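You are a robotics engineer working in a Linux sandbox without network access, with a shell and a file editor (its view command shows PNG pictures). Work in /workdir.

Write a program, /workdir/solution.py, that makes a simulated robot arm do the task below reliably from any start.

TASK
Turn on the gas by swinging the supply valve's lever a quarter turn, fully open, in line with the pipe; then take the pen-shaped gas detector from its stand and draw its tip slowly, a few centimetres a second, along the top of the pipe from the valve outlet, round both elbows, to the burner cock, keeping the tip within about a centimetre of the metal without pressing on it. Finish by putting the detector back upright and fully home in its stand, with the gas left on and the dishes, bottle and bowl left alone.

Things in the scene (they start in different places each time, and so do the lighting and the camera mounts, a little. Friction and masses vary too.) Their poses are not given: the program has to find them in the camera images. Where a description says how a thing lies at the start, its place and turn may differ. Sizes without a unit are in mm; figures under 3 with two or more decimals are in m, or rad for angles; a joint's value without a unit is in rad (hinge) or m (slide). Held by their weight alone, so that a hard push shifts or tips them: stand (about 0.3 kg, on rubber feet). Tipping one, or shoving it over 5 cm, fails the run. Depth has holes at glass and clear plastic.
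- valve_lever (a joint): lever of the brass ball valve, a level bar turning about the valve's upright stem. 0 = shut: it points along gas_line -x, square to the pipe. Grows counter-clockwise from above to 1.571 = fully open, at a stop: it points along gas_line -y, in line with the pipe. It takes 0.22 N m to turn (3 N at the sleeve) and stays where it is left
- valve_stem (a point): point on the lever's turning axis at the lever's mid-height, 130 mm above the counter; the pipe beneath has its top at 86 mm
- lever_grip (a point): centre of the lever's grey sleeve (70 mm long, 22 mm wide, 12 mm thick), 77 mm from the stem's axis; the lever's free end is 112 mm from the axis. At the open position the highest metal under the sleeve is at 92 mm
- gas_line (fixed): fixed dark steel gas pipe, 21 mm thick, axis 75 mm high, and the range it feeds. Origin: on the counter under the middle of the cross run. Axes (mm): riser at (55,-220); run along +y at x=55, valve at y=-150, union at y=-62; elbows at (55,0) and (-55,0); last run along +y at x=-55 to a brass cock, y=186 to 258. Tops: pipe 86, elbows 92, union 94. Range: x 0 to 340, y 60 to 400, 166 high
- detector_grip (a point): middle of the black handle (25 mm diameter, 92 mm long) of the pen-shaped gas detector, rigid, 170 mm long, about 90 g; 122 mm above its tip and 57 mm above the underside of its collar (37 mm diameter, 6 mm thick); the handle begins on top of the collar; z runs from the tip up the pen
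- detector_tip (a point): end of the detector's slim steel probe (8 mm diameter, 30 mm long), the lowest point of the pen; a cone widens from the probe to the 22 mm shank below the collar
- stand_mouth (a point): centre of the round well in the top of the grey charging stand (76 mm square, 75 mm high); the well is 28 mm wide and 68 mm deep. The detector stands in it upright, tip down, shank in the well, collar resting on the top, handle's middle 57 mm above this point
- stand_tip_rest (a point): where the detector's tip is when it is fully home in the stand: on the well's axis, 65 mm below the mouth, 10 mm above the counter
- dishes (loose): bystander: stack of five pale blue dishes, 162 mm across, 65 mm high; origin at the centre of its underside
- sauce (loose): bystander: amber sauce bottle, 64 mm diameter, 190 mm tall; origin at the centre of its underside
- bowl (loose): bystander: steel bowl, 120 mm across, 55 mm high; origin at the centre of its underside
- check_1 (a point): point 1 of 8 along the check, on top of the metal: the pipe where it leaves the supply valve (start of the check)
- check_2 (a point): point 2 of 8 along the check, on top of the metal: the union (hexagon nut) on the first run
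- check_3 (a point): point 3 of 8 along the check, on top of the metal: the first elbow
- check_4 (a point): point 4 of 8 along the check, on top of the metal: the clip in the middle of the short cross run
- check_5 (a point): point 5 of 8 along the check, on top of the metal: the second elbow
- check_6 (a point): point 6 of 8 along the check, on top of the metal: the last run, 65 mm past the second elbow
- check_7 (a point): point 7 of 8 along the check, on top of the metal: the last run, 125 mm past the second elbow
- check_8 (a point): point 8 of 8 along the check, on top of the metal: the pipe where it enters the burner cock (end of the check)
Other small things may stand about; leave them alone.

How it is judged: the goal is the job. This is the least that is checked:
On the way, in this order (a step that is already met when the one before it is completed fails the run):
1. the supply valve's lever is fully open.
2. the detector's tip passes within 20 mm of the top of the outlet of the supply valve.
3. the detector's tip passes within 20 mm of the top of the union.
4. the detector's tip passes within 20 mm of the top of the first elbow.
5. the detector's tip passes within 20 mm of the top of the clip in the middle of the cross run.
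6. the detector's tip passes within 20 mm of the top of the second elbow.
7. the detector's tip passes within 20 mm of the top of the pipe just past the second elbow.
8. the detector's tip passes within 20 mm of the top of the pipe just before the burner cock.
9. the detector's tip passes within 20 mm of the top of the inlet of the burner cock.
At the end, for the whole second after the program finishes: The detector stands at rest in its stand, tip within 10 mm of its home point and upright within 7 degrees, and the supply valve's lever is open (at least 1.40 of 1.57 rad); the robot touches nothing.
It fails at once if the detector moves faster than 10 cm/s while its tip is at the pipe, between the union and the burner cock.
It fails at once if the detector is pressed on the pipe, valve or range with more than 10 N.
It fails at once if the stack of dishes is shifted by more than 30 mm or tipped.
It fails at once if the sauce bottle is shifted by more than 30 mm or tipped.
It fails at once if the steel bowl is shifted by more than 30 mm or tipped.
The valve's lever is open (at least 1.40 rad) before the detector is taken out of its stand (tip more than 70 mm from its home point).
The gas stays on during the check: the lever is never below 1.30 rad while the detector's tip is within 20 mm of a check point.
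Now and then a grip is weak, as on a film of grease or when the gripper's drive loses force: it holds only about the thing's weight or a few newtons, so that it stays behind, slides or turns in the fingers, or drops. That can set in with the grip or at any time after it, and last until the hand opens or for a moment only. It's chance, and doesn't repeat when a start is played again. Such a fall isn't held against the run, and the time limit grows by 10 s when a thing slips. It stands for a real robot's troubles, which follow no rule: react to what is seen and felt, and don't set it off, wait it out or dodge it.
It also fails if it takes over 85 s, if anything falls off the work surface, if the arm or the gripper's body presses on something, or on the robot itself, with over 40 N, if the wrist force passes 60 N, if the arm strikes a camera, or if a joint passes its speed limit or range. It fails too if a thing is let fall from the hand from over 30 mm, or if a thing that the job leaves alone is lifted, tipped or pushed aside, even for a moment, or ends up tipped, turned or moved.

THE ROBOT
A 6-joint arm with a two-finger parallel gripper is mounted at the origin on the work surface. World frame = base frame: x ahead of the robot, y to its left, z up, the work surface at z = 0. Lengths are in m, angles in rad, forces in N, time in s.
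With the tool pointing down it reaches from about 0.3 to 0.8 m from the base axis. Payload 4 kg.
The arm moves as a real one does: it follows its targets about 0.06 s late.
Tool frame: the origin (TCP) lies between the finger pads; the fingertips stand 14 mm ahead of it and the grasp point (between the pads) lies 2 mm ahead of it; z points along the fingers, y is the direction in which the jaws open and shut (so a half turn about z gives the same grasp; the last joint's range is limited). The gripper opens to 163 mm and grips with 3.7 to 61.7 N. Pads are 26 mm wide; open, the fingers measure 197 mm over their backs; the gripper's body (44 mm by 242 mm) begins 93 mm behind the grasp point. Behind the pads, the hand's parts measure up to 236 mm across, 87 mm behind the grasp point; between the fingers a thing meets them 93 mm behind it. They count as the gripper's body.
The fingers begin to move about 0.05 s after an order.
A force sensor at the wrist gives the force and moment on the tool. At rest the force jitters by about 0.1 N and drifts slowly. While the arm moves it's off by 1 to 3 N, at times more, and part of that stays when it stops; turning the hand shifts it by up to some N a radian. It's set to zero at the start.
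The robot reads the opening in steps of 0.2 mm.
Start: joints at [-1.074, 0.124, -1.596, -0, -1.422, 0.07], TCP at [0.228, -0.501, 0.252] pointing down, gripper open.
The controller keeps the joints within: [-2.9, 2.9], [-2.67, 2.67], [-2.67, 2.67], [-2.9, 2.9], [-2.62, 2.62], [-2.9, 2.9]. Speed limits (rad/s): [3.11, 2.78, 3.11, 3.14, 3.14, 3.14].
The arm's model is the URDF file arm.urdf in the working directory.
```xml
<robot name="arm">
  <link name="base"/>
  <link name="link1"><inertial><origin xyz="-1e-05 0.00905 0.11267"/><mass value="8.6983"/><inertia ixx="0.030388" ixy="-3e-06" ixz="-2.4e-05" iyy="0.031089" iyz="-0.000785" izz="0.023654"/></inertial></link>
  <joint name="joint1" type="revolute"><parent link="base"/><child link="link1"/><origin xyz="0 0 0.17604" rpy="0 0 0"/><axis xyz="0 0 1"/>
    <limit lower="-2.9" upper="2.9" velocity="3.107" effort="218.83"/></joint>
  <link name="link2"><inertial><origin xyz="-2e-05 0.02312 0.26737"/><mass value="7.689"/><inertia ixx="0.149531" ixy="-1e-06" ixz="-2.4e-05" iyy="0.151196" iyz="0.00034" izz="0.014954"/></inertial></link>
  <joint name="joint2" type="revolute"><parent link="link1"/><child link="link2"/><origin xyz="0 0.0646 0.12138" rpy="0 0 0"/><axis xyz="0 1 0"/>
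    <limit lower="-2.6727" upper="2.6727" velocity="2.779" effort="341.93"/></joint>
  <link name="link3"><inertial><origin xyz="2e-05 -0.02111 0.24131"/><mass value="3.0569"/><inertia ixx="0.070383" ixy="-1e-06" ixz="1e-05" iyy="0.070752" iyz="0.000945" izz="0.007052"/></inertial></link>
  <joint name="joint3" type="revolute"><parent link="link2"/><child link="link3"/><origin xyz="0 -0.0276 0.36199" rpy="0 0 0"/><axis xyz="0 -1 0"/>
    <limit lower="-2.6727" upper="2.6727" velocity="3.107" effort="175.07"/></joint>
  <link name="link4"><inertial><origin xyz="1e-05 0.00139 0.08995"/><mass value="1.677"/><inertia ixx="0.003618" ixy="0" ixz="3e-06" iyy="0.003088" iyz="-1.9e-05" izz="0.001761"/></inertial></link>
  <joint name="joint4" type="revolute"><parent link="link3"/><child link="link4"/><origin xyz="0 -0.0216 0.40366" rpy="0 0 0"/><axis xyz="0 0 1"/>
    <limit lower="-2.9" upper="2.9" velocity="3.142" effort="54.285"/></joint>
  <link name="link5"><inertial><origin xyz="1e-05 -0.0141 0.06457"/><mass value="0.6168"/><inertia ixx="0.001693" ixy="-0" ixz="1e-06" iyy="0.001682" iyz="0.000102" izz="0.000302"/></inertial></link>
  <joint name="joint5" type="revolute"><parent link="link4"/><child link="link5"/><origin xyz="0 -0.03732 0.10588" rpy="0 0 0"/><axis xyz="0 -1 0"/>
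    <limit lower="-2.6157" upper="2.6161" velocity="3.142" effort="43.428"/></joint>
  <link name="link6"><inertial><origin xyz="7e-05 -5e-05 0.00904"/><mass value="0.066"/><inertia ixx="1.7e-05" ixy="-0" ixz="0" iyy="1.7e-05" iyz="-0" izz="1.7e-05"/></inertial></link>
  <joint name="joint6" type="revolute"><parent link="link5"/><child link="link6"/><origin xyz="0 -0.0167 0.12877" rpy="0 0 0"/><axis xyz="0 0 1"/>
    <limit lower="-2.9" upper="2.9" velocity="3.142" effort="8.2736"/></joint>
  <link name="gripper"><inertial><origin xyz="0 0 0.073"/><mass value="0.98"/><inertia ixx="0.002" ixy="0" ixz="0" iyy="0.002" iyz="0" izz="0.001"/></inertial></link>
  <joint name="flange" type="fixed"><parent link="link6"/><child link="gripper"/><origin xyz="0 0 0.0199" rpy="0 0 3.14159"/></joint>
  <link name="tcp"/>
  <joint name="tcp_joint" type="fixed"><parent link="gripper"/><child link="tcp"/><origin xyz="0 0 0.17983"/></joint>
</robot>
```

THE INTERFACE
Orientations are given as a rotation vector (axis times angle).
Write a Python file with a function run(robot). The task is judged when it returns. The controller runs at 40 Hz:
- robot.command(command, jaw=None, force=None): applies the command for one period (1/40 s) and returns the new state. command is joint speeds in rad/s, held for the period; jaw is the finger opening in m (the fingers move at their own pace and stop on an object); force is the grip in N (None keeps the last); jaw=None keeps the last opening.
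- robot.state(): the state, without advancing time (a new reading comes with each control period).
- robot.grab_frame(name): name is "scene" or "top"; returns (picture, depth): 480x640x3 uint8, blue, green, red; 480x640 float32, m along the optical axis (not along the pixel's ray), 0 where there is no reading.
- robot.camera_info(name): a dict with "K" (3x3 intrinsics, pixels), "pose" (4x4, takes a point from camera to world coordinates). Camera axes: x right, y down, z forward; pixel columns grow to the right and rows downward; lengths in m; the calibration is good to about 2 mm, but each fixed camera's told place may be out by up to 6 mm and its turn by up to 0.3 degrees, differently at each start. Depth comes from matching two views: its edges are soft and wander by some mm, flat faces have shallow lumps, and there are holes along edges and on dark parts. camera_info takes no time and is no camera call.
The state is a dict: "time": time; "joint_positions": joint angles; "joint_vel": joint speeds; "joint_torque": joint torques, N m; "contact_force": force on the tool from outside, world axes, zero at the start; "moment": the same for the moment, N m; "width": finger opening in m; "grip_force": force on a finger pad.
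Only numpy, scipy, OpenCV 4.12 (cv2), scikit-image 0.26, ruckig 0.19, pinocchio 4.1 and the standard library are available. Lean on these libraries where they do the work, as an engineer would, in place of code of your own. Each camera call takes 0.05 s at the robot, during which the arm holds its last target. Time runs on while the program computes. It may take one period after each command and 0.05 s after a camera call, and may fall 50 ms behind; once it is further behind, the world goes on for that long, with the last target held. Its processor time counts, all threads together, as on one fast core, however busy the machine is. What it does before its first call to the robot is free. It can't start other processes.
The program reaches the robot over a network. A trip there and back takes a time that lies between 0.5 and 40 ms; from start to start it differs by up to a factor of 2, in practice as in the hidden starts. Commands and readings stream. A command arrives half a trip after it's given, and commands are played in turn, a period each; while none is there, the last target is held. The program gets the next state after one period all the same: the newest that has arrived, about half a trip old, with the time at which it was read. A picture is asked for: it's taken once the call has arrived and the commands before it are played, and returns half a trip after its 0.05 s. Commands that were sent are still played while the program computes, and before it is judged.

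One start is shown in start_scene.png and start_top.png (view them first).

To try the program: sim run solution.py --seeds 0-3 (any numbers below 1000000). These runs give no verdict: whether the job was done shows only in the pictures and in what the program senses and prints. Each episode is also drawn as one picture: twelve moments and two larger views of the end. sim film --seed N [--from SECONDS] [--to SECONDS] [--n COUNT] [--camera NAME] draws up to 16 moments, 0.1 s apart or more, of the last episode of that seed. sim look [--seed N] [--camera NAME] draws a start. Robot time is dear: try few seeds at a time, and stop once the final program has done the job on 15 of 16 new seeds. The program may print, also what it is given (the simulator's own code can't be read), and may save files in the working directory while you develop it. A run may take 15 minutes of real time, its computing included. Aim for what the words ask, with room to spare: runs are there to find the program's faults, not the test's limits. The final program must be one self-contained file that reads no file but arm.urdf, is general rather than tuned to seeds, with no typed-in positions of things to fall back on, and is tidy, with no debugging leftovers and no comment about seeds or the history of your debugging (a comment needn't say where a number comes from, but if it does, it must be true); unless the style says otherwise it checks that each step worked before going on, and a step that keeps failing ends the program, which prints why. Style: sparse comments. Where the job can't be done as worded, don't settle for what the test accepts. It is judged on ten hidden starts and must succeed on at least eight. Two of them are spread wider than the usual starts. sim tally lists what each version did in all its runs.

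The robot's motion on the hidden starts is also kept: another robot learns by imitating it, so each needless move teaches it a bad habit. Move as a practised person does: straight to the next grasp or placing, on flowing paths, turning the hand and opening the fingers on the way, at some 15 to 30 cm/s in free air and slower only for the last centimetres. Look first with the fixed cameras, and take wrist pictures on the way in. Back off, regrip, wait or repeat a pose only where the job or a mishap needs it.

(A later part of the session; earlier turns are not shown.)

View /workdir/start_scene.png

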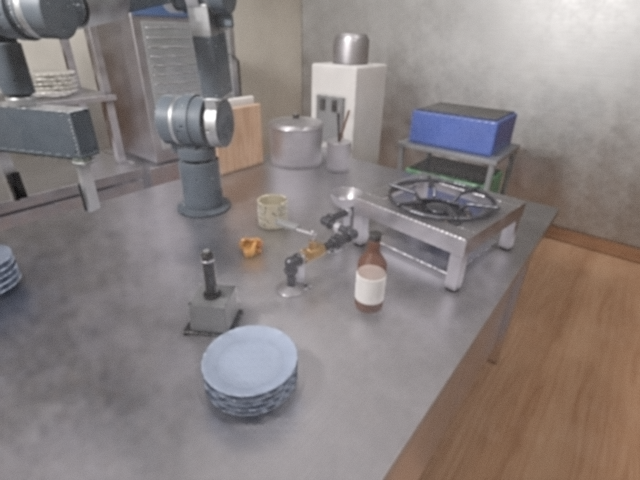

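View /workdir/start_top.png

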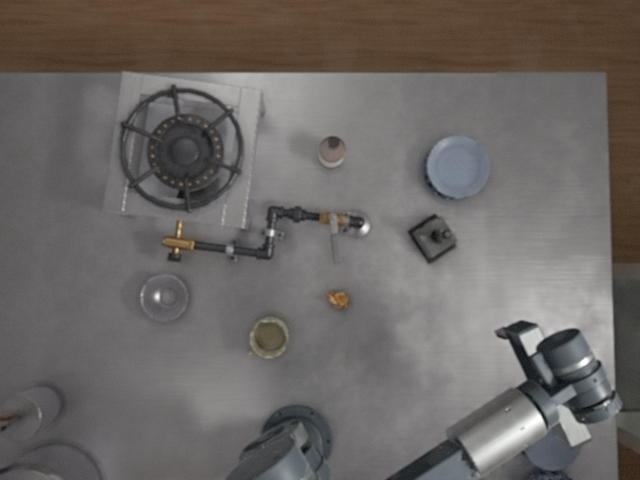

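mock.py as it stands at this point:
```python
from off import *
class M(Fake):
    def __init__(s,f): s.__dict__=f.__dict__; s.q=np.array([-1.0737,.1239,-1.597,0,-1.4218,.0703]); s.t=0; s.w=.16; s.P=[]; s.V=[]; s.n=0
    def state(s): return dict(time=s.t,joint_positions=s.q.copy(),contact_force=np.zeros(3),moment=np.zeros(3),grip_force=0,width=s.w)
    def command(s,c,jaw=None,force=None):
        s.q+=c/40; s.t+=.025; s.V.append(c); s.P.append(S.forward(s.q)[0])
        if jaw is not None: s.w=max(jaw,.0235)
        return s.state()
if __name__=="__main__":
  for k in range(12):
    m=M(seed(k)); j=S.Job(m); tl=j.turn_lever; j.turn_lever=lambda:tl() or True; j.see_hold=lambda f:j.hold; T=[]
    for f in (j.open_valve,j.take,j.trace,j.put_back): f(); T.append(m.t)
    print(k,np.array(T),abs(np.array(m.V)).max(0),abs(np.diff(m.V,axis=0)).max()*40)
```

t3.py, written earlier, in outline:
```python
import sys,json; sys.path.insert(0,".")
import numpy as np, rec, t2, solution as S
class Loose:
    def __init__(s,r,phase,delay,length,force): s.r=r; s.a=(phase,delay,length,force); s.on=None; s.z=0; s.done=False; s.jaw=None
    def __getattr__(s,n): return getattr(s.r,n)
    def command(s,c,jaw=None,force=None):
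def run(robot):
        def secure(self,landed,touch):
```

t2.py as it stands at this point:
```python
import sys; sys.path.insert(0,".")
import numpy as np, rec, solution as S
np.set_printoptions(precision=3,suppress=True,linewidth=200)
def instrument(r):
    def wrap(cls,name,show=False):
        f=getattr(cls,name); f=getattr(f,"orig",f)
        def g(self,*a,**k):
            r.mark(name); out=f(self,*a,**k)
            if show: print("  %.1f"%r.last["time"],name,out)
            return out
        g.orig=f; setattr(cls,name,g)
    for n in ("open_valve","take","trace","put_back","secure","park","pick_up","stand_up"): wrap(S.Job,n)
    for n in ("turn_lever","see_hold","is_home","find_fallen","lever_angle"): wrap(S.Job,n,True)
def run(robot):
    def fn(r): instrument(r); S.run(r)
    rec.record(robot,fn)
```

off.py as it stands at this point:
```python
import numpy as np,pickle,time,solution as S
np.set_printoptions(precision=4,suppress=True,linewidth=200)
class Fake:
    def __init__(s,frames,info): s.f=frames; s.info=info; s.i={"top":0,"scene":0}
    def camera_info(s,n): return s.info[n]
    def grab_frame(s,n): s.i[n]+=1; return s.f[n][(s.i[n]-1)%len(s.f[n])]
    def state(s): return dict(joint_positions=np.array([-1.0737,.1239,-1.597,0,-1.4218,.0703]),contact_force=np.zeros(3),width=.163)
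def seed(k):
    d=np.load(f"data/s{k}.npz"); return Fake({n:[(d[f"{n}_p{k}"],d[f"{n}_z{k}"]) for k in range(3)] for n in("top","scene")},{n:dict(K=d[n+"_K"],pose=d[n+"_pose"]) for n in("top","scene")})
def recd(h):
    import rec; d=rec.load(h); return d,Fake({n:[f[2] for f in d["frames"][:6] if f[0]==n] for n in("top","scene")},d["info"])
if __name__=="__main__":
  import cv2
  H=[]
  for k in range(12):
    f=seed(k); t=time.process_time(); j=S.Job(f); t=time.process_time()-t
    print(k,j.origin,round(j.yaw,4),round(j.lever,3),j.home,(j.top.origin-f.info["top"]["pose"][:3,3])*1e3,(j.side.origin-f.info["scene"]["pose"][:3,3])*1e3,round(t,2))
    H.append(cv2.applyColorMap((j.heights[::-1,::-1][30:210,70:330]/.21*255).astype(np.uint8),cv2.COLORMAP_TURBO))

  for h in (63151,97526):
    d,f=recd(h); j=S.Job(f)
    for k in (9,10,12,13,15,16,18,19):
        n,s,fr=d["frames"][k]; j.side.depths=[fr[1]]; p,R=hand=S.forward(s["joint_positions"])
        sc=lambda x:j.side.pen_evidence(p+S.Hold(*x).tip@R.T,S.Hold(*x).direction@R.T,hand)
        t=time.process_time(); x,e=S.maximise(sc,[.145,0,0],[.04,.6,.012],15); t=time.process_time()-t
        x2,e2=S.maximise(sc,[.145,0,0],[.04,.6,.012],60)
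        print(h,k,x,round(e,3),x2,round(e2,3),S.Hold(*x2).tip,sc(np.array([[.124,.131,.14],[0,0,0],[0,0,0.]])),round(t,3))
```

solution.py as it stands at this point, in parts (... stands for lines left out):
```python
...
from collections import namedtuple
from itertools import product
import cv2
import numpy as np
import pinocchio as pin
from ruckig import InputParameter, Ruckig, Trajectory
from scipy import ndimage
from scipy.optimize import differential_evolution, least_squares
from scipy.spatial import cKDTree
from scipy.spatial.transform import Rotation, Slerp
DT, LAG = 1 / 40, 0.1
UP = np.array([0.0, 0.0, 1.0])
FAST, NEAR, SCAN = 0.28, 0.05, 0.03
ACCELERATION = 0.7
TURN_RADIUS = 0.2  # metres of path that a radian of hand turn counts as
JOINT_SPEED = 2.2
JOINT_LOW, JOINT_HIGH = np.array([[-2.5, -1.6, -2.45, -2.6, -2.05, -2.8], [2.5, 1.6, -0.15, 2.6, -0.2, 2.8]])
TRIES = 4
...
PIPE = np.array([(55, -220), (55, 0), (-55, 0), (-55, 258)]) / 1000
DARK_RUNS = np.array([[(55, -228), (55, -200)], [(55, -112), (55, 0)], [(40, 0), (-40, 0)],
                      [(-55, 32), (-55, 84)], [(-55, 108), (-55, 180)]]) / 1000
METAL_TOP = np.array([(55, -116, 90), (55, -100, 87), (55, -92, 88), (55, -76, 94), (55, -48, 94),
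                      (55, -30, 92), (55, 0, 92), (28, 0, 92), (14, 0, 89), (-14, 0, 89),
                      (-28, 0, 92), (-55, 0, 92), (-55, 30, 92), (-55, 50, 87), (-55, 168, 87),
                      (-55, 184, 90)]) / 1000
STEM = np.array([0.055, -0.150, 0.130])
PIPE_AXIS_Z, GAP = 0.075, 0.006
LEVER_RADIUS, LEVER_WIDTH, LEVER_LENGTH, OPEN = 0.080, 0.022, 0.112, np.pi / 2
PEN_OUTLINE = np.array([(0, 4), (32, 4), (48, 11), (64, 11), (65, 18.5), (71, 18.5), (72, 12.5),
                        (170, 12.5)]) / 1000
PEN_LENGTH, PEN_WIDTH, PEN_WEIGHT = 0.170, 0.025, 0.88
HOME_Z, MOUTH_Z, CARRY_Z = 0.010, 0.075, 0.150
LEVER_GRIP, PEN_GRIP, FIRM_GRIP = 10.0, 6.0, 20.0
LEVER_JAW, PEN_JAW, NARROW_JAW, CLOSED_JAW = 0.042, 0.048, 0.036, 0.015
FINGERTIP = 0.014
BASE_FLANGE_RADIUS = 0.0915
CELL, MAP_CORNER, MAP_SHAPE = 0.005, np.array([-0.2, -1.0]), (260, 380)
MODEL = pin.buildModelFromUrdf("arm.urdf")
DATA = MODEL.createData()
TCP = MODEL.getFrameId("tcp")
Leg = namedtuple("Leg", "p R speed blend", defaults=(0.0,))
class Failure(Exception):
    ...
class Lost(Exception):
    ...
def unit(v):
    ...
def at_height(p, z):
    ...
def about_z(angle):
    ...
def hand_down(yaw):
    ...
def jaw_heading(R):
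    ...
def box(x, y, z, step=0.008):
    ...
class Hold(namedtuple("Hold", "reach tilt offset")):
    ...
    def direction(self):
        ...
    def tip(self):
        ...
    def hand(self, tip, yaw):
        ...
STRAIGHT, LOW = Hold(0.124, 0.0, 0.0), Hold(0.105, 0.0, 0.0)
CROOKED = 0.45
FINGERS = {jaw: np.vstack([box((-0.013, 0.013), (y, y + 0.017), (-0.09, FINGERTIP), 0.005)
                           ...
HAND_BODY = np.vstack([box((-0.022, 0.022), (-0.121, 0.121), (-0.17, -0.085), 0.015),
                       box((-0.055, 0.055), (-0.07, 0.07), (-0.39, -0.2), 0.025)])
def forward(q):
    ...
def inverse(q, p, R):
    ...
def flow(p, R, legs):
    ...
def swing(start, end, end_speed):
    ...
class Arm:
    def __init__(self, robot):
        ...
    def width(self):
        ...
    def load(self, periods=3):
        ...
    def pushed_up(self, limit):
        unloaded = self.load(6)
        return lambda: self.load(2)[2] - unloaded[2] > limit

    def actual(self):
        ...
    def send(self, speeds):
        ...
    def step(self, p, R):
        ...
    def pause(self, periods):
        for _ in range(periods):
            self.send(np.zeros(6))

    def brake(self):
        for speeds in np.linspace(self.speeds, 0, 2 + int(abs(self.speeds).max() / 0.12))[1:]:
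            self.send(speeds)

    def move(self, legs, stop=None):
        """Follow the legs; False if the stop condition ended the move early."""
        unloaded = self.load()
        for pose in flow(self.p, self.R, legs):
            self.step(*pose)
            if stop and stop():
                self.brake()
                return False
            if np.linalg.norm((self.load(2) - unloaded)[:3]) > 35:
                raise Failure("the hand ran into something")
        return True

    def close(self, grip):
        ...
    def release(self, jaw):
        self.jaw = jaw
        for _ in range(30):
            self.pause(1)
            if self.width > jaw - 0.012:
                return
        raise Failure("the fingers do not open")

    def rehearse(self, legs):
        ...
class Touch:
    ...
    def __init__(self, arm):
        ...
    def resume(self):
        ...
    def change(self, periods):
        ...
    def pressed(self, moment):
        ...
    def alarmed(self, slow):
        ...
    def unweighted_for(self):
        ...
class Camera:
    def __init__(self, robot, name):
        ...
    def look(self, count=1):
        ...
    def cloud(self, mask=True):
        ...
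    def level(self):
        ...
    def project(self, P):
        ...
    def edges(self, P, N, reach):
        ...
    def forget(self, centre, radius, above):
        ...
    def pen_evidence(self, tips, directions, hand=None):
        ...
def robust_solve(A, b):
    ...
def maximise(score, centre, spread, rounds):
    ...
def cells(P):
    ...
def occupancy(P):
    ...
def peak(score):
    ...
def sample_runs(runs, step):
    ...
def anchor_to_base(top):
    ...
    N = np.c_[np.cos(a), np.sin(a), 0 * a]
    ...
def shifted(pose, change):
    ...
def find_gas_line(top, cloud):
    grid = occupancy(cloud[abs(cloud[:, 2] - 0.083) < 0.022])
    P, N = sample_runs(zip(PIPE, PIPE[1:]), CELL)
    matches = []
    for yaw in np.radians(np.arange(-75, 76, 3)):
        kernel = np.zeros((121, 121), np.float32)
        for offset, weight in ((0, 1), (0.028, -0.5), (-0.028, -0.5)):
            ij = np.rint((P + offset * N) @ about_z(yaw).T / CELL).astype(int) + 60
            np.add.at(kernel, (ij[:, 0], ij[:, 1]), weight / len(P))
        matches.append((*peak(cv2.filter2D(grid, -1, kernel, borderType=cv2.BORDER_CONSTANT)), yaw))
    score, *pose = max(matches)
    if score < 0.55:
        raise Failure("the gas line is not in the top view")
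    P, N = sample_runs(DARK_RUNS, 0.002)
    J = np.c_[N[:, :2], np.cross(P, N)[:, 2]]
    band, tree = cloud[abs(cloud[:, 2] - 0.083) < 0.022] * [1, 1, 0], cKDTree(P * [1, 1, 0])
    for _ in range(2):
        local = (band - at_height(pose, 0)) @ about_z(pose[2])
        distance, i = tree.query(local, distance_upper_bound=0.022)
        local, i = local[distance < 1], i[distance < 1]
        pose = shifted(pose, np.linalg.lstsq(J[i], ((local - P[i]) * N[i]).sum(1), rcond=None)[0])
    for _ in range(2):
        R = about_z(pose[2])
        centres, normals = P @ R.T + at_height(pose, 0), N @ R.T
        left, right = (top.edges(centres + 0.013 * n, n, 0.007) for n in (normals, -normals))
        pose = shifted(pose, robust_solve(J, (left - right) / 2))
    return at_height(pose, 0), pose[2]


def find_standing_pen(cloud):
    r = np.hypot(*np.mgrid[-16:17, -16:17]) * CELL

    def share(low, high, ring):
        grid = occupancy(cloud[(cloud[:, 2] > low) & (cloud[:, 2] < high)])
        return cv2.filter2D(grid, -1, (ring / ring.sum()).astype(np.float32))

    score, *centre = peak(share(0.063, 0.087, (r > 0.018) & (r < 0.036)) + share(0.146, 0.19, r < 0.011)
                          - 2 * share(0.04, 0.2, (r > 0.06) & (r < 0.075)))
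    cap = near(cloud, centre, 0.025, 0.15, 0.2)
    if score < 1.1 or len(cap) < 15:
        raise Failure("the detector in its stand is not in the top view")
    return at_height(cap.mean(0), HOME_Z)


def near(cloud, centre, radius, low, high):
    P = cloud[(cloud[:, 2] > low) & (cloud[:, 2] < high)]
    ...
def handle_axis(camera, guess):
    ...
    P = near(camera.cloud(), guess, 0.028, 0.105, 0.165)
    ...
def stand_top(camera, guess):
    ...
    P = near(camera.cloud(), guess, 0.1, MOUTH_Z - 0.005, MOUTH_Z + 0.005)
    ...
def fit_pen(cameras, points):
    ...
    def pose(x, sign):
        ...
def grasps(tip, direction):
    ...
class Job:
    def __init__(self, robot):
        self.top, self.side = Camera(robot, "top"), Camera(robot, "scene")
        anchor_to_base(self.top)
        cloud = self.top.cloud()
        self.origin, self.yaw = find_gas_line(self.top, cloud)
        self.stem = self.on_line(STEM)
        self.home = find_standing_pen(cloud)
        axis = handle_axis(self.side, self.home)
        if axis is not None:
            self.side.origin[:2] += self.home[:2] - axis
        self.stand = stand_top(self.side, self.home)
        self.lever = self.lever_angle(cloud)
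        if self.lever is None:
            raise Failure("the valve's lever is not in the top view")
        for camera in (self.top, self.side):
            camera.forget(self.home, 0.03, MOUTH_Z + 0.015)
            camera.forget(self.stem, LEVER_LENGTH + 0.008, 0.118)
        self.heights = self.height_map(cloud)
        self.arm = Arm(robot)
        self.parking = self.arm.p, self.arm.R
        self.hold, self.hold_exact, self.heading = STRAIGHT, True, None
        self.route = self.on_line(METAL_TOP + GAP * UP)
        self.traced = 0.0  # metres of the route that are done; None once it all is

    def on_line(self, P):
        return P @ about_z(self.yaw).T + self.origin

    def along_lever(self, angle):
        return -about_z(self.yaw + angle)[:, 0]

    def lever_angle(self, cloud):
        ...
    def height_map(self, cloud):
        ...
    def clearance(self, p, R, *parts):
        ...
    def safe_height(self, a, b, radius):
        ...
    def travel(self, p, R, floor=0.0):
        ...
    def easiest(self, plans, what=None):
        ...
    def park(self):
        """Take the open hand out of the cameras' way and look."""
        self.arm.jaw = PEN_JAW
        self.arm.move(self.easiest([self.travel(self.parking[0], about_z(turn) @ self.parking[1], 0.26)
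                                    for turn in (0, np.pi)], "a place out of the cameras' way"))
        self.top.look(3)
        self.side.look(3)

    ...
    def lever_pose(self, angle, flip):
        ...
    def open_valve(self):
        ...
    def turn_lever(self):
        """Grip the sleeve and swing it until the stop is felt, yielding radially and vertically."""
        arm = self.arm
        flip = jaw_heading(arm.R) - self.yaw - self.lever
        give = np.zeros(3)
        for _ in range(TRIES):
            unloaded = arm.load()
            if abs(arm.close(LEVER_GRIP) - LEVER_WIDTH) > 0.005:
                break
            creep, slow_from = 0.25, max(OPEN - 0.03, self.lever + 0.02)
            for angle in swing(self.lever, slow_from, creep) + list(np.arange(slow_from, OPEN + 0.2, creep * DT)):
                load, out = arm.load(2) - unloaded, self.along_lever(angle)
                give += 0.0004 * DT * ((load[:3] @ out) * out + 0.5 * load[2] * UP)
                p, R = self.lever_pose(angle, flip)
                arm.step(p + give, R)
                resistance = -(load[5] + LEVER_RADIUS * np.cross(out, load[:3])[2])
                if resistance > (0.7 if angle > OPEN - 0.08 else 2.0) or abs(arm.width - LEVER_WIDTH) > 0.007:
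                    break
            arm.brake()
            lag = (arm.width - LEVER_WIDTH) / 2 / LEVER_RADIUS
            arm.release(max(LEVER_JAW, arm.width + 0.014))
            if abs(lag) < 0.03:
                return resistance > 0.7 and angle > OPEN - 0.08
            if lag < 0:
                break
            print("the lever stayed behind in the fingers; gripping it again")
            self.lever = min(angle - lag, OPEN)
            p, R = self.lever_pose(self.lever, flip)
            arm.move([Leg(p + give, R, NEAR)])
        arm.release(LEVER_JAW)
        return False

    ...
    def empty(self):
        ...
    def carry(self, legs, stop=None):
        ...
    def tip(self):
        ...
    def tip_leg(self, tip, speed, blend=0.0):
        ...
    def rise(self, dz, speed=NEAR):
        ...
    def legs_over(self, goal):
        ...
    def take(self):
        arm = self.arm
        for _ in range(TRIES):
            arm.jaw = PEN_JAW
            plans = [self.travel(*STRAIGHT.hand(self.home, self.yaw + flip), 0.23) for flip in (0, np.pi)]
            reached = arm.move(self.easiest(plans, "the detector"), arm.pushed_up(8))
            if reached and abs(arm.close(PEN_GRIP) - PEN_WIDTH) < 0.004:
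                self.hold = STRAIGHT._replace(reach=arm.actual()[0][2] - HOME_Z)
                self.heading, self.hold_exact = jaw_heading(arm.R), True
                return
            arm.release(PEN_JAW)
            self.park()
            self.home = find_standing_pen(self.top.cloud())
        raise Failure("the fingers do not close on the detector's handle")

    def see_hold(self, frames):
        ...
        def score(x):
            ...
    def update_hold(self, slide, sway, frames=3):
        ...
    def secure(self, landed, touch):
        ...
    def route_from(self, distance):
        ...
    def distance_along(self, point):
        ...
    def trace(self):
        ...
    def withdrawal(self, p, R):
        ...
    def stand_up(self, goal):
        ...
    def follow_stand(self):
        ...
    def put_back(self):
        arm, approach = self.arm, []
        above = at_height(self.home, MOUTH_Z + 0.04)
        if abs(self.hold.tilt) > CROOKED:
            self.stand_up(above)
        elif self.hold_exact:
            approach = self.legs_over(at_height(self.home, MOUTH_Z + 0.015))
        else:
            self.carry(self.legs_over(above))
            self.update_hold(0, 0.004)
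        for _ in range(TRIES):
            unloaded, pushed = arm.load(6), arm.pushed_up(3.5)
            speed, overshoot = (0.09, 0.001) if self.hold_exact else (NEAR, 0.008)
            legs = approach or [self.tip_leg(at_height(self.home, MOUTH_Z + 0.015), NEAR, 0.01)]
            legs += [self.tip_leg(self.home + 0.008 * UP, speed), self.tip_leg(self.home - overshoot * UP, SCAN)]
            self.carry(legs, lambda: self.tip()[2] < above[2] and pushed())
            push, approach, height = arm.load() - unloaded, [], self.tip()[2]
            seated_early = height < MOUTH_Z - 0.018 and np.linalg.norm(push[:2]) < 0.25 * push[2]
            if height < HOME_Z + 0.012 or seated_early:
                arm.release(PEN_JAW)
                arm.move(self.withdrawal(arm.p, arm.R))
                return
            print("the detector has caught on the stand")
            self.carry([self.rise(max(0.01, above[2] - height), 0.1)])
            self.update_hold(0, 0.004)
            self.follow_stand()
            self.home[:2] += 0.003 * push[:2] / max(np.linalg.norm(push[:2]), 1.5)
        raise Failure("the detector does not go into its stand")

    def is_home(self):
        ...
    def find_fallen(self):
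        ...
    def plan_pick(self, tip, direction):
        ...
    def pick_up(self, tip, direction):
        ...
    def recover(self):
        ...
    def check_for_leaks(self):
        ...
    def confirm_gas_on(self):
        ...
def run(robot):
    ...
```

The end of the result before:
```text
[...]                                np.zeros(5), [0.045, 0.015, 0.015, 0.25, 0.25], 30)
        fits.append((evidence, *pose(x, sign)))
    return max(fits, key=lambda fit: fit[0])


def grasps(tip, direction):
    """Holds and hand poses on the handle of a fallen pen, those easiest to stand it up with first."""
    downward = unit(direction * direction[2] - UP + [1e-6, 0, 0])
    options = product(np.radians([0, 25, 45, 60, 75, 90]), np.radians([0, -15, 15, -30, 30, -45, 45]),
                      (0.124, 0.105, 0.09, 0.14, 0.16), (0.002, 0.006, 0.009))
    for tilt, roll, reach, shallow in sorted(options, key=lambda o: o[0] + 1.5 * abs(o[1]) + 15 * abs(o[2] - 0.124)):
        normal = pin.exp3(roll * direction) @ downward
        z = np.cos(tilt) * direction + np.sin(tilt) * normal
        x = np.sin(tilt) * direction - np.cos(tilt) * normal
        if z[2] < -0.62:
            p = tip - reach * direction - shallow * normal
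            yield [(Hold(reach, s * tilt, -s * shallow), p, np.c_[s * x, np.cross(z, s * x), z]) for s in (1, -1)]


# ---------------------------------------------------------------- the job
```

```bash
cd /workdir; python - <<'E'
s=open("solution.py").read()
def rep(a,b):
    global s
    assert s.count(a)==1,(s.count(a),a); s=s.replace(a,b)
rep('''        unloaded = self.load(6)
        return lambda''','''        unloaded = self.load(2)
        return lambda''')
rep("arm.load(6), arm.pushed_up(3.5)","arm.load(), arm.pushed_up(4)")
rep('''            push, approach, height = arm.load() - unloaded, [], self.tip()[2]
            seated_early''','''            approach, height = [], self.tip()[2]
            if height > HOME_Z + 0.012:
                arm.pause(4)
            push = arm.load() - unloaded
            if height > HOME_Z + 0.012 and push[2] < 2:
                continue
            seated_early''')
rep('''            legs = approach or [self.tip_leg(at_height(self.home, MOUTH_Z + 0.015), NEAR, 0.01)]
''','''            legs = approach or [self.tip_leg(at_height(self.home, min(self.tip()[2], MOUTH_Z + 0.015)), NEAR, 0.01)]
''')
rep('''    for _ in range(2):
        R = about_z(pose[2])
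''','''    by_depth = pose
    for _ in range(2):
        R = about_z(pose[2])
''')
rep('''    return at_height(pose, 0), pose[2]
''','''    if (abs(pose - by_depth) > [0.006, 0.006, 0.025]).any():
        pose = by_depth
    return at_height(pose, 0), pose[2]
''')
open("solution.py","w").write(s)
E
OMP_NUM_THREADS=1 python off.py | head -12 | cut -c1-80; python mock.py | head -3; sim run solution.py --seeds 100-105
```

```text
0 [0.5124 0.0325 0.    ] -0.246 0.217 [ 0.425  -0.3178  0.01  ] [-6.8609 -0.2332
1 [0.5796 0.1518 0.    ] 0.1013 0.1 [ 0.5854 -0.3475  0.01  ] [ 3.4052 -1.9549  
2 [0.6237 0.0514 0.    ] -0.2141 0.157 [ 0.4277 -0.3092  0.01  ] [-1.9031  2.106
3 [0.5687 0.1116 0.    ] -0.0362 0.061 [ 0.5232 -0.4127  0.01  ] [-1.769   1.493
4 [ 0.5652 -0.0349  0.    ] -0.2289 0.182 [ 0.3984 -0.352   0.01  ] [ 0.6812 -3.
5 [0.6383 0.0241 0.    ] -0.1466 0.026 [ 0.4483 -0.4595  0.01  ] [-1.8592 -1.030
6 [0.5403 0.0286 0.    ] -0.1116 0.284 [ 0.4469 -0.3817  0.01  ] [ 4.0272 -1.562
7 [0.4824 0.0494 0.    ] -0.1654 0.095 [ 0.5128 -0.4183  0.01  ] [ 1.6695  3.067
8 [0.593  0.1745 0.    ] 0.0366 0.198 [ 0.3982 -0.4749  0.01  ] [-1.6897  1.3213
9 [0.5633 0.0828 0.    ] 0.0358 0.214 [ 0.4174 -0.3806  0.01  ] [-5.5012 -2.3286
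10 [ 0.5091 -0.0258  0.    ] -0.1995 0.129 [ 0.3816 -0.2757  0.01  ] [-4.542   4
11 [0.6263 0.0189 0.    ] -0.2393 0.041 [ 0.5096 -0.4654  0.01  ] [ 3.9886  0.76
0 [ 5.5    7.675 24.7   30.075] [0.6015 0.3483 0.3811 0.0002 0.5512 1.3817] 4.669302042210077
1 [ 6.2    8.875 26.4   32.25 ] [0.5408 0.4351 0.5392 0.0002 0.5134 1.3495] 4.5478873036091105
2 [ 5.825  8.35  25.625 31.125] [0.5576 0.498  0.6169 0.0002 0.5523 1.3551] 4.553259887672745
seed 100: ran (32.97 s, 0.57 s of it while the program computed)
  peaks (forces smoothed over 0.04 s; joint_speed as a share of its limit): {'wrist_N': 20.68, 'joint_speed': 0.42}
  printed:
    done: gas on, pipe checked, detector home
seed 101: ran (33.56 s, 0.36 s of it while the program computed)
  peaks (forces smoothed over 0.04 s; joint_speed as a share of its limit): {'wrist_N': 17.72, 'joint_speed': 0.42}
  printed:
    done: gas on, pipe checked, detector home
seed 102: ran (33.37 s, 0.32 s of it while the program computed)
  peaks (forces smoothed over 0.04 s; joint_speed as a share of its limit): {'wrist_N': 15.62, 'joint_speed': 0.42}
  printed:
    done: gas on, pipe checked, detector home
seed 103: ran (33.27 s, 0.33 s of it while the program computed)
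  peaks (forces smoothed over 0.04 s; joint_speed as a share of its limit): {'wrist_N': 16.12, 'joint_speed': 0.41}
  printed:
    done: gas on, pipe checked, detector home
seed 104: ran (33.93 s, 0.51 s of it while the program computed)
  peaks (forces smoothed over 0.04 s; joint_speed as a share of its limit): {'wrist_N': 19.22, 'joint_speed': 0.44}
  printed:
    done: gas on, pipe checked, detector home
seed 105: ran (34.27 s, 0.23 s of it while the program computed)
  peaks (forces smoothed over 0.04 s; joint_speed as a share of its limit): {'wrist_N': 24.57, 'joint_speed': 0.43}
  printed:
    done: gas on, pipe checked, detector home
seed 100 drawn, picture: /workdir/pics/film_35_100.png
seed 101 drawn, picture: /workdir/pics/film_35_101.png
seed 102 drawn, picture: /workdir/pics/film_35_102.png
seed 103 drawn, picture: /workdir/pics/film_35_103.png
seed 104 drawn, picture: /workdir/pics/film_35_104.png
seed 105 drawn, picture: /workdir/pics/film_35_105.png
6 run
Traceback (most recent call last):
  File "/workdir/off.py", line 23, in <module>
    n,s,fr=d["frames"][k]; j.side.depths=[fr[1]]; p,R=hand=S.forward(s["joint_positions"])
           ~~~~~~~~~~~^^^
IndexError: list index out of range
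```

```bash
cd /workdir; sim run solution.py --seeds 106-111 | grep -v drawn; python - <<'E'
import cv2,glob,numpy as np
L=[cv2.imread(sorted(glob.glob(f"pics/film_*_{k}.png"))[-1])[675:] for k in range(100,112)]
L=[cv2.resize(np.hstack([a[50:380,60:560],a[60:390,700:1130]]),None,fx=.7,fy=.7,interpolation=cv2.INTER_AREA) for a in L]
cv2.imwrite("pics/a.png",np.vstack([np.hstack(L[i:i+3]) for i in range(0,12,3)]))
E
sim film --seed 105 --from 12.8 --to 27.5 --n 4
```

View /workdir/pics/a.png

```text
seed 106: ran (33.52 s, 0.25 s of it while the program computed)
  peaks (forces smoothed over 0.04 s; joint_speed as a share of its limit): {'wrist_N': 19.94, 'joint_speed': 0.43}
  printed:
    done: gas on, pipe checked, detector home
seed 107: ran (36.38 s, 0.42 s of it while the program computed)
  peaks (forces smoothed over 0.04 s; joint_speed as a share of its limit): {'wrist_N': 22.77, 'joint_speed': 0.42}
  printed:
    done: gas on, pipe checked, detector home
seed 108: ran (33.16 s, 0.28 s of it while the program computed)
  peaks (forces smoothed over 0.04 s; joint_speed as a share of its limit): {'wrist_N': 17.72, 'joint_speed': 0.43}
  printed:
    done: gas on, pipe checked, detector home
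seed 109: ran (34.36 s, 0.38 s of it while the program computed)
  peaks (forces smoothed over 0.04 s; joint_speed as a share of its limit): {'wrist_N': 20.66, 'joint_speed': 0.43}
  printed:
    done: gas on, pipe checked, detector home
seed 110: ran (34.89 s, 0.32 s of it while the program computed)
  peaks (forces smoothed over 0.04 s; joint_speed as a share of its limit): {'wrist_N': 15.77, 'joint_speed': 0.43}
  printed:
    done: gas on, pipe checked, detector home
seed 111: ran (32.45 s, 0.38 s of it while the program computed)
  peaks (forces smoothed over 0.04 s; joint_speed as a share of its limit): {'wrist_N': 13.88, 'joint_speed': 0.41}
  printed:
    done: gas on, pipe checked, detector home
6 run
picture: /workdir/pics/part_4_105.png
```

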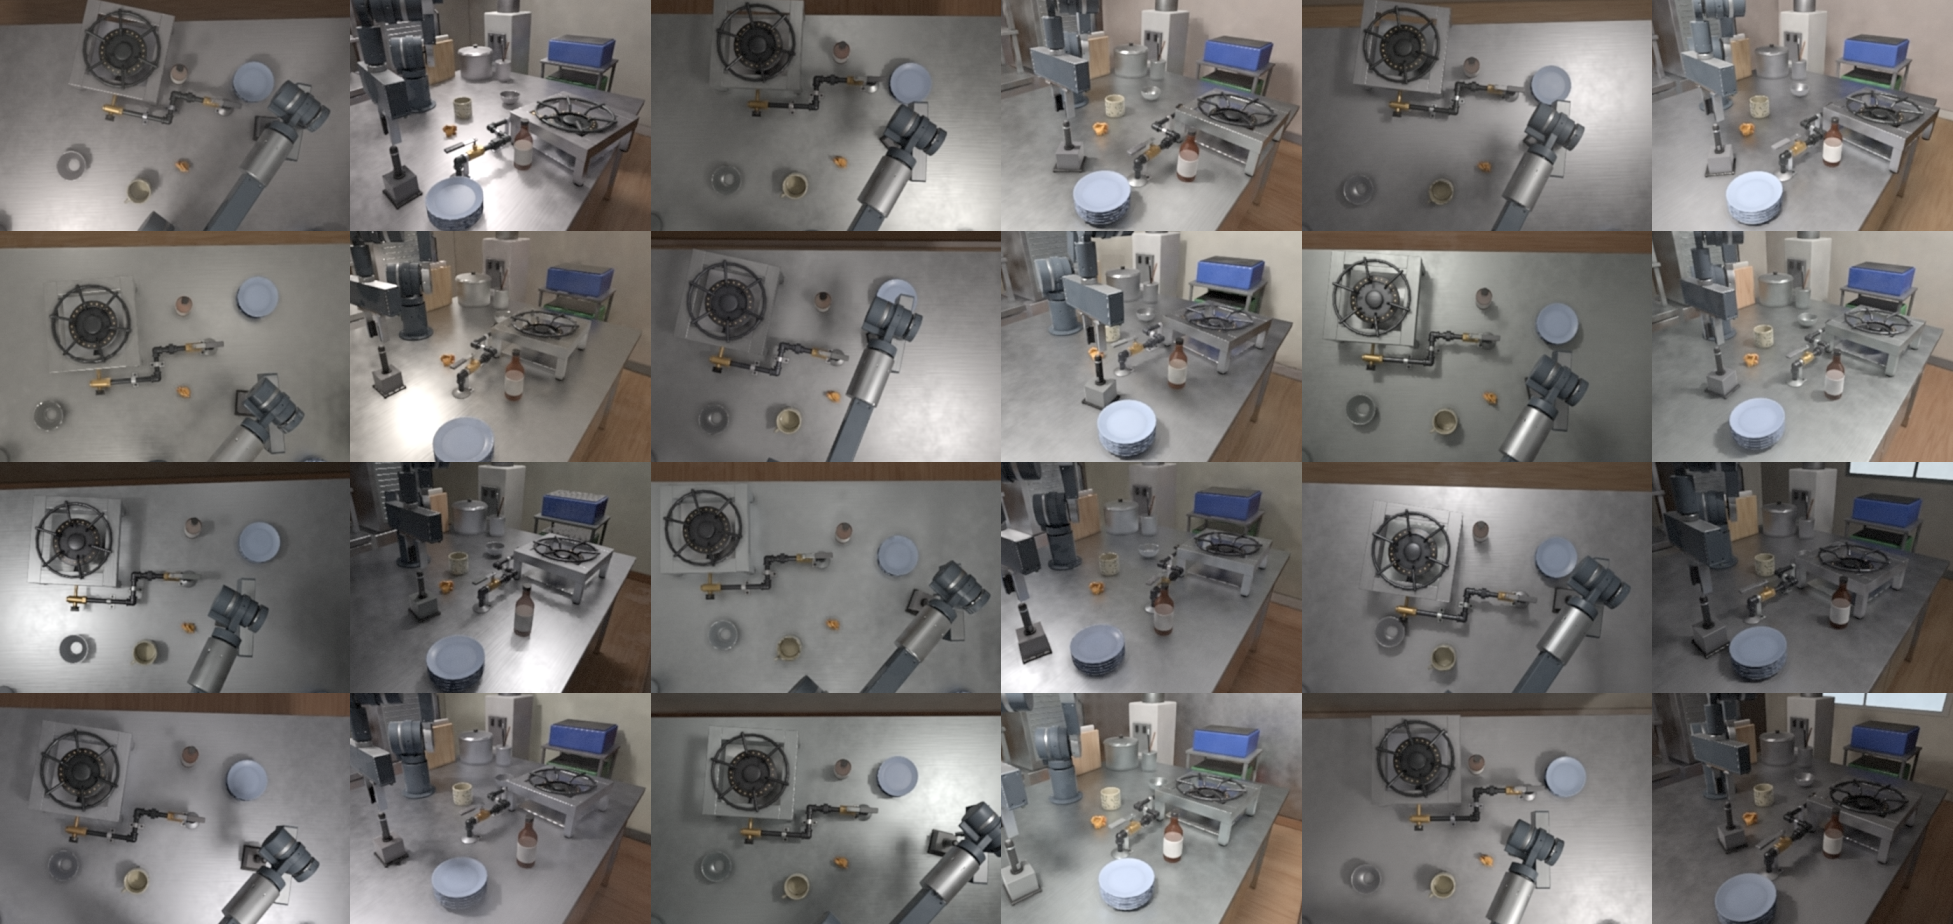

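```bash
cd /workdir; python - <<'E'
s=open("solution.py").read()
def rep(a,b):
    global s
    assert s.count(a)==1,(s.count(a),a); s=s.replace(a,b)
rep('''def find_standing_pen(cloud):
    r = ''','''def find_standing_pen(top, cloud):
    """Home point of the pen's tip, or None unless the top camera has a free view of its cap."""
    r = ''')
rep('''    if score < 1.1 or len(cap) < 15:
        raise Failure("the detector in its stand is not in the top view")
    return at_height(cap.mean(0), HOME_Z)
''','''    if score < 1.1 or len(cap) < 15:
        return None
    u, v, distance = top.project(cap.mean(0))
    around = top.depth[max(0, int(v) - 9):int(v) + 10, max(0, int(u) - 9):int(u) + 10]
    return None if ((around > 0) & (around < distance - 0.05)).sum() > 5 else at_height(cap.mean(0), HOME_Z)
''')
i=s.index("        self.home = find_standing_pen(cloud)"); j=s.index("        for camera in (self.top, self.side):")
s=s[:i]+'''        self.lever = self.lever_angle(cloud)
        if self.lever is None:
            raise Failure("the valve's lever is not in the top view")
        self.arm = Arm(robot)
        self.parking = self.arm.p, self.arm.R
        self.home = find_standing_pen(self.top, cloud)
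        if self.home is None:
            # The hand may be hiding the stand: look again from above the lever.
            self.arm.move([Leg(at_height(self.lever_pose(self.lever, 0)[0], self.arm.p[2]), self.arm.R, FAST)])
            self.top.look(3)
            self.home = find_standing_pen(self.top, self.top.cloud())
            if self.home is None:
                raise Failure("the detector in its stand is not in the top view")
            cloud = np.vstack([cloud, near(self.top.cloud(), self.home, 0.1, 0, 0.2)])
        axis = handle_axis(self.side, self.home)
        if axis is not None:
            self.side.origin[:2] += self.home[:2] - axis
        self.stand = stand_top(self.side, self.home)
'''+s[j:]
rep('''        self.heights = self.height_map(cloud)
        self.arm = Arm(robot)
        self.parking = self.arm.p, self.arm.R
''','''        self.heights = self.height_map(cloud)
''')
rep('''            self.home = find_standing_pen(self.top.cloud())
        raise''','''            seen = find_standing_pen(self.top, self.top.cloud())
            self.home = self.home if seen is None else seen
        raise''')
rep('''    def move(self, legs, stop=None):
        """Follow the legs; False if the stop condition ended the move early."""
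        unloaded = self.load()
        for pose in flow(self.p, self.R, legs):
            self.step(*pose)
''','''    def move(self, legs, stop=None, jaw=None):
        """Follow the legs, setting the jaw on the way; False if the stop condition ended the move early."""
        unloaded, poses = self.load(), flow(self.p, self.R, legs)
        for i, pose in enumerate(poses):
            if jaw and i == len(poses) // 3:
                self.jaw = jaw
            self.step(*pose)
''')
rep('''            arm.jaw = PEN_JAW
            plans = [self.travel(*STRAIGHT''','''            plans = [self.travel(*STRAIGHT''')
rep('''"the detector"), arm.pushed_up(8))''','''"the detector"), arm.pushed_up(8), PEN_JAW)''')
rep("arm.release(max(LEVER_JAW, arm.width + 0.014))","arm.release(max(NARROW_JAW, arm.width + 0.012))")
rep('''            if self.width > jaw - 0.012:''','''            if self.width > jaw - 0.007:''')
open("solution.py","w").write(s)
E
sed -i 's/^  for h in (63151,97526):/  for h in ():/' off.py; OMP_NUM_THREADS=1 python off.py | cut -c1-80; python mock.py | head -2; awk 'length>120{print FILENAME": "FNR}' solution.py
cat > t4.py <<'E'
import sys; sys.path.insert(0,".")
import t3, solution as S
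def run(robot):
    f=S.find_standing_pen; n=[0]
    def g(*a): n[0]+=1; r=f(*a); print("pen",r); return None if n[0]==1 else r
    S.find_standing_pen=g; t3.run(robot)
E
echo '{"0":["put_back",2.9,0.25,0]}' > scen.json; sim run t4.py --seeds 0 | sed 's/np.float64//g' | cut -c1-170
```

```text
0 [0.5124 0.0325 0.    ] -0.246 0.217 [ 0.425  -0.3178  0.01  ] [-6.8609 -0.2332
1 [0.5796 0.1518 0.    ] 0.1013 0.1 [ 0.5854 -0.3475  0.01  ] [ 3.4052 -1.9549  
2 [0.6237 0.0514 0.    ] -0.2141 0.157 [ 0.4277 -0.3092  0.01  ] [-1.9031  2.106
3 [0.5687 0.1116 0.    ] -0.0362 0.061 [ 0.5232 -0.4127  0.01  ] [-1.769   1.493
4 [ 0.5652 -0.0349  0.    ] -0.2289 0.182 [ 0.3984 -0.352   0.01  ] [ 0.6812 -3.
5 [0.6383 0.0241 0.    ] -0.1466 0.026 [ 0.4483 -0.4595  0.01  ] [-1.8592 -1.030
6 [0.5403 0.0286 0.    ] -0.1116 0.284 [ 0.4469 -0.3817  0.01  ] [ 4.0272 -1.562
7 [0.4824 0.0494 0.    ] -0.1654 0.095 [ 0.5128 -0.4183  0.01  ] [ 1.6695  3.067
8 [0.593  0.1745 0.    ] 0.0366 0.198 [ 0.3982 -0.4749  0.01  ] [-1.6897  1.3213
9 [0.5633 0.0828 0.    ] 0.0358 0.214 [ 0.4174 -0.3806  0.01  ] [-5.5012 -2.3286
10 [ 0.5091 -0.0258  0.    ] -0.1995 0.129 [ 0.3816 -0.2757  0.01  ] [-4.542   4
11 [0.6263 0.0189 0.    ] -0.2393 0.041 [ 0.5096 -0.4654  0.01  ] [ 3.9886  0.76
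0 [ 5.5    7.675 24.7   30.075] [0.6015 0.3483 0.3811 0.0002 0.5512 1.3817] 4.669302042210077
1 [ 6.2    8.875 26.4   32.25 ] [0.5408 0.4351 0.5392 0.0002 0.5134 1.3495] 4.5478873036091105
seed 0: ran (33.07 s, 0.74 s of it while the program computed)
  peaks (forces smoothed over 0.04 s; joint_speed as a share of its limit): {'wrist_N': 21.27, 'joint_speed': 0.44}
  printed:
    scenario ['put_back', 2.9, 0.25, 0]
      0.0 lever_angle 0.2167549963746932
    pen [ 0.425 -0.318  0.01 ]
    pen [ 0.426 -0.318  0.01 ]
      7.8 turn_lever True
      12.3 see_hold Hold(reach=(0.12494185567442227), tilt=(0.03941402749351364), offset=(5.019547975020133e-05))
      30.1 LOOSE
      30.4 FIRM
    the detector is not in the hand
      31.2 is_home True
      31.2 lever_angle 1.5655989982610772
    done: gas on, pipe checked, detector home
    rec 63151 t 31.175 [('lever_angle', 0.0), ('open_valve', 2.9917), ('turn_lever', 5.3333), ('take', 7.8083), ('trace', 10.0583), ('see_hold', 12.2083), ('put_back', 27
seed 0 drawn, picture: /workdir/pics/film_42_0.png
1 run
```

```bash
cd /workdir; sim run solution.py --seeds 200-207 | grep -v 'drawn\|printed'
```

```text
seed 200: ran (34.46 s, 0.4 s of it while the program computed)
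  peaks (forces smoothed over 0.04 s; joint_speed as a share of its limit): {'wrist_N': 21.6, 'joint_speed': 0.43}
    done: gas on, pipe checked, detector home
seed 201: ran (33.71 s, 0.4 s of it while the program computed)
  peaks (forces smoothed over 0.04 s; joint_speed as a share of its limit): {'wrist_N': 15.59, 'joint_speed': 0.41}
    done: gas on, pipe checked, detector home
seed 202: ran (37.49 s, 0.44 s of it while the program computed)
  peaks (forces smoothed over 0.04 s; joint_speed as a share of its limit): {'wrist_N': 16.56, 'joint_speed': 0.43}
    the detector is not in the hand
    done: gas on, pipe checked, detector home
seed 203: ran (32.77 s, 0.4 s of it while the program computed)
  peaks (forces smoothed over 0.04 s; joint_speed as a share of its limit): {'wrist_N': 16.46, 'joint_speed': 0.42}
    done: gas on, pipe checked, detector home
seed 204: ran (35.13 s, 0.42 s of it while the program computed)
  peaks (forces smoothed over 0.04 s; joint_speed as a share of its limit): {'wrist_N': 21.26, 'joint_speed': 0.44}
    done: gas on, pipe checked, detector home
seed 205: ran (36.39 s, 0.42 s of it while the program computed)
  peaks (forces smoothed over 0.04 s; joint_speed as a share of its limit): {'wrist_N': 28.91, 'joint_speed': 0.42}
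    the detector's tip has met the pipe
    done: gas on, pipe checked, detector home
seed 206: ran (33.32 s, 0.42 s of it while the program computed)
  peaks (forces smoothed over 0.04 s; joint_speed as a share of its limit): {'wrist_N': 18.43, 'joint_speed': 0.41}
    done: gas on, pipe checked, detector home
seed 207: ran (34.89 s, 0.42 s of it while the program computed)
  peaks (forces smoothed over 0.04 s; joint_speed as a share of its limit): {'wrist_N': 15.56, 'joint_speed': 0.42}
    done: gas on, pipe checked, detector home
8 run
```

```bash
cd /workdir; ls pics/film_*_20[25].png; sim film --seed 202 --from 8 --to 13 --n 16; sim film --seed 205 --from 11 --to 30 --n 16
```

```text
pics/film_50_202.png
pics/film_50_205.png
picture: /workdir/pics/part_5_202.png
picture: /workdir/pics/part_6_205.png
```

View /workdir/pics/part_5_202.png

View /workdir/pics/part_6_205.png

```bash
cd /workdir; sim run t2.py --seeds 205 | sed 's/np.float64//g' | cut -c1-400
```

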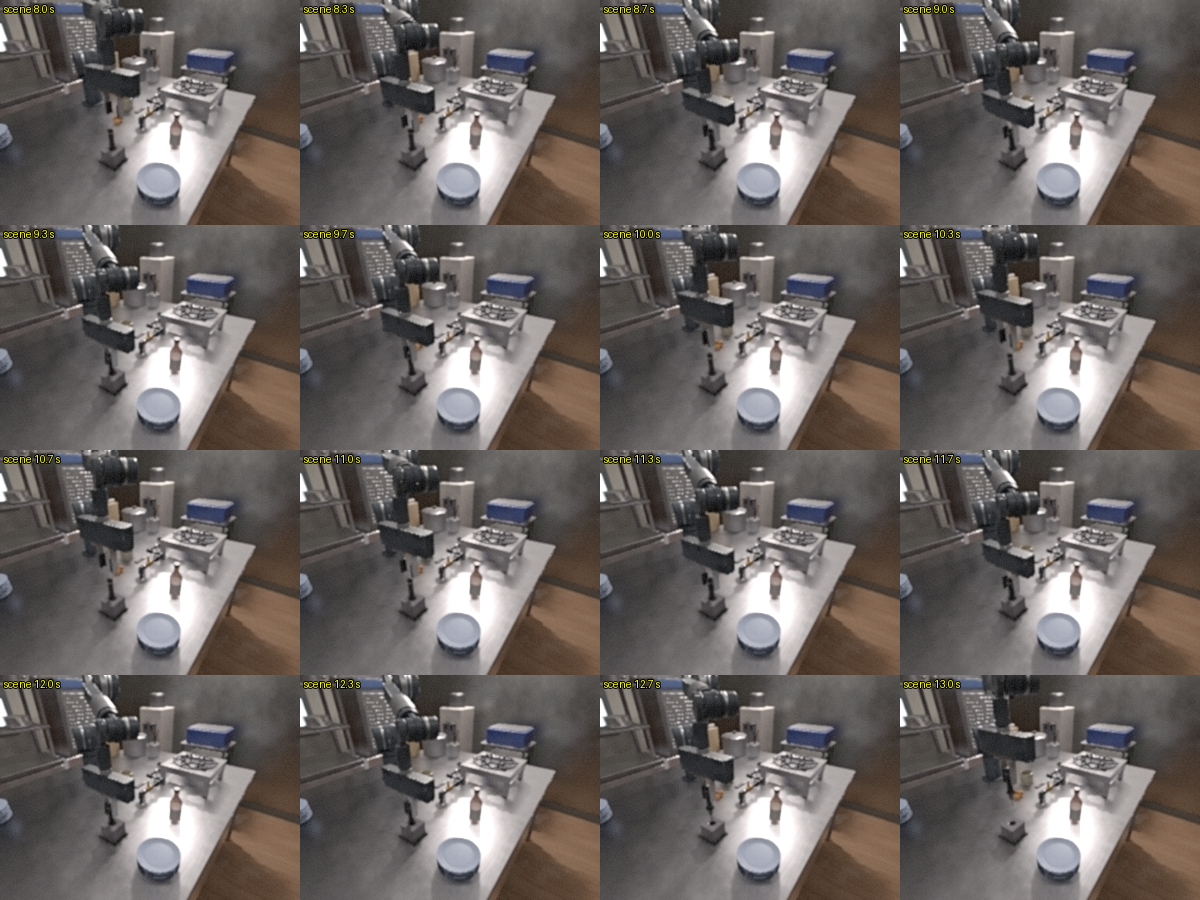

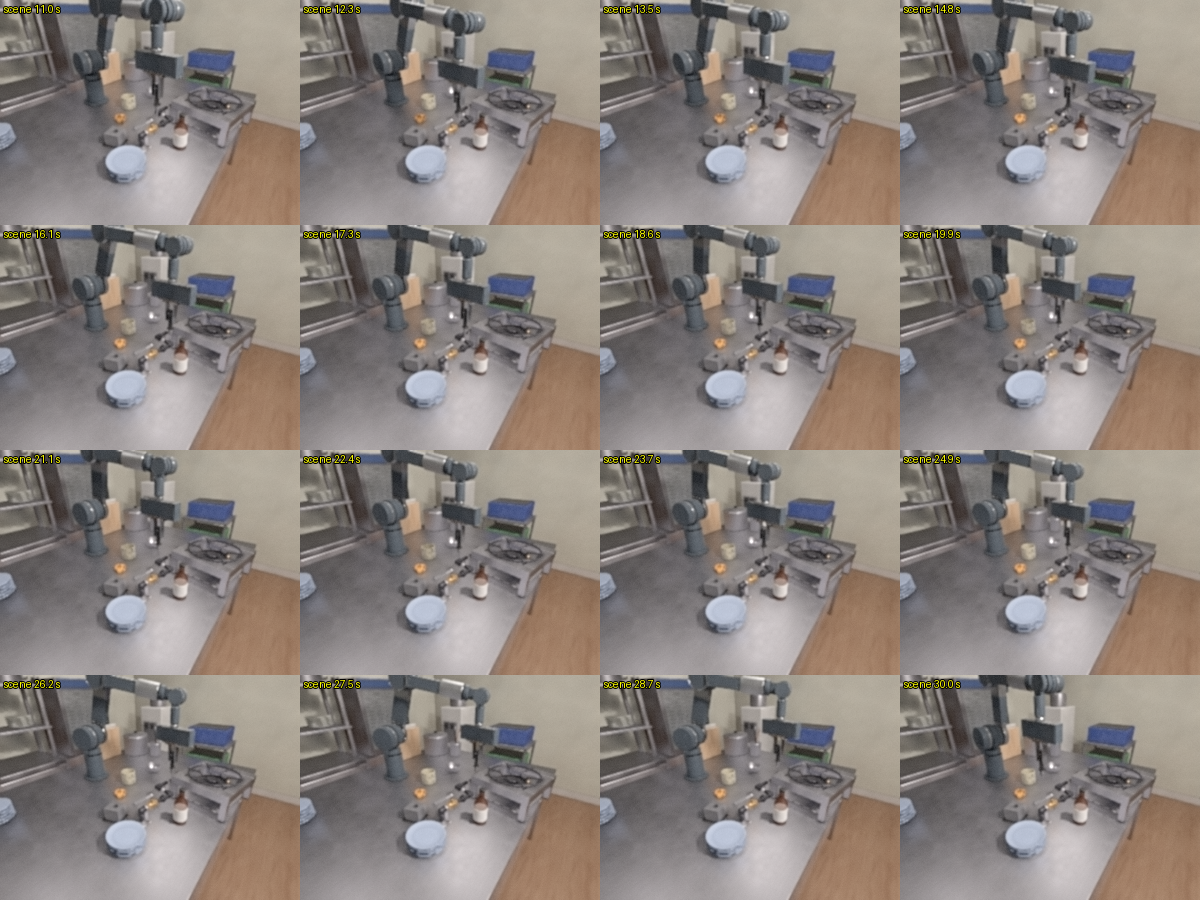

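```text
seed 205: ran (37.03 s, 0.72 s of it while the program computed)
  peaks (forces smoothed over 0.04 s; joint_speed as a share of its limit): {'wrist_N': 22.99, 'joint_speed': 0.42}
  printed:
      0.0 lever_angle 0.09963033102803426
      6.2 turn_lever True
      10.5 see_hold Hold(reach=(0.1276675925775807), tilt=(0.04805924175064902), offset=(0.0008730105562370527))
      17.0 see_hold Hold(reach=(0.12176512713016348), tilt=(-0.002141137067348753), offset=(0.001153491848003565))
      20.1 see_hold Hold(reach=(0.1225195802711266), tilt=(0.13799802686015328), offset=(-0.004535020373599803))
    the detector's tip has met the pipe
      20.9 see_hold Hold(reach=(0.12224419238238003), tilt=(0.0253551024889076), offset=(0.0006457362572595527))
      31.3 see_hold Hold(reach=(0.12212683147284335), tilt=(0.036282296280198745), offset=(0.00014255568522179686))
      35.1 is_home True
      35.1 lever_angle 1.583488455890472
    done: gas on, pipe checked, detector home
    rec 9994 t 35.1083 [('lever_angle', 0.0), ('open_valve', 0.6833), ('turn_lever', 3.775), ('take', 6.175), ('trace', 8.425), ('see_hold', 10.425), ('see_hold', 16.9083), ('see_hold', 19.9917), ('secure', 20.0667), ('see_hold', 20.825), ('put_back', 28.2333), ('see_hold', 31.2333), ('is_home', 35.1083), ('lever_angle', 35.1083)]
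seed 205 drawn, picture: /workdir/pics/film_51_205.png
1 run
```

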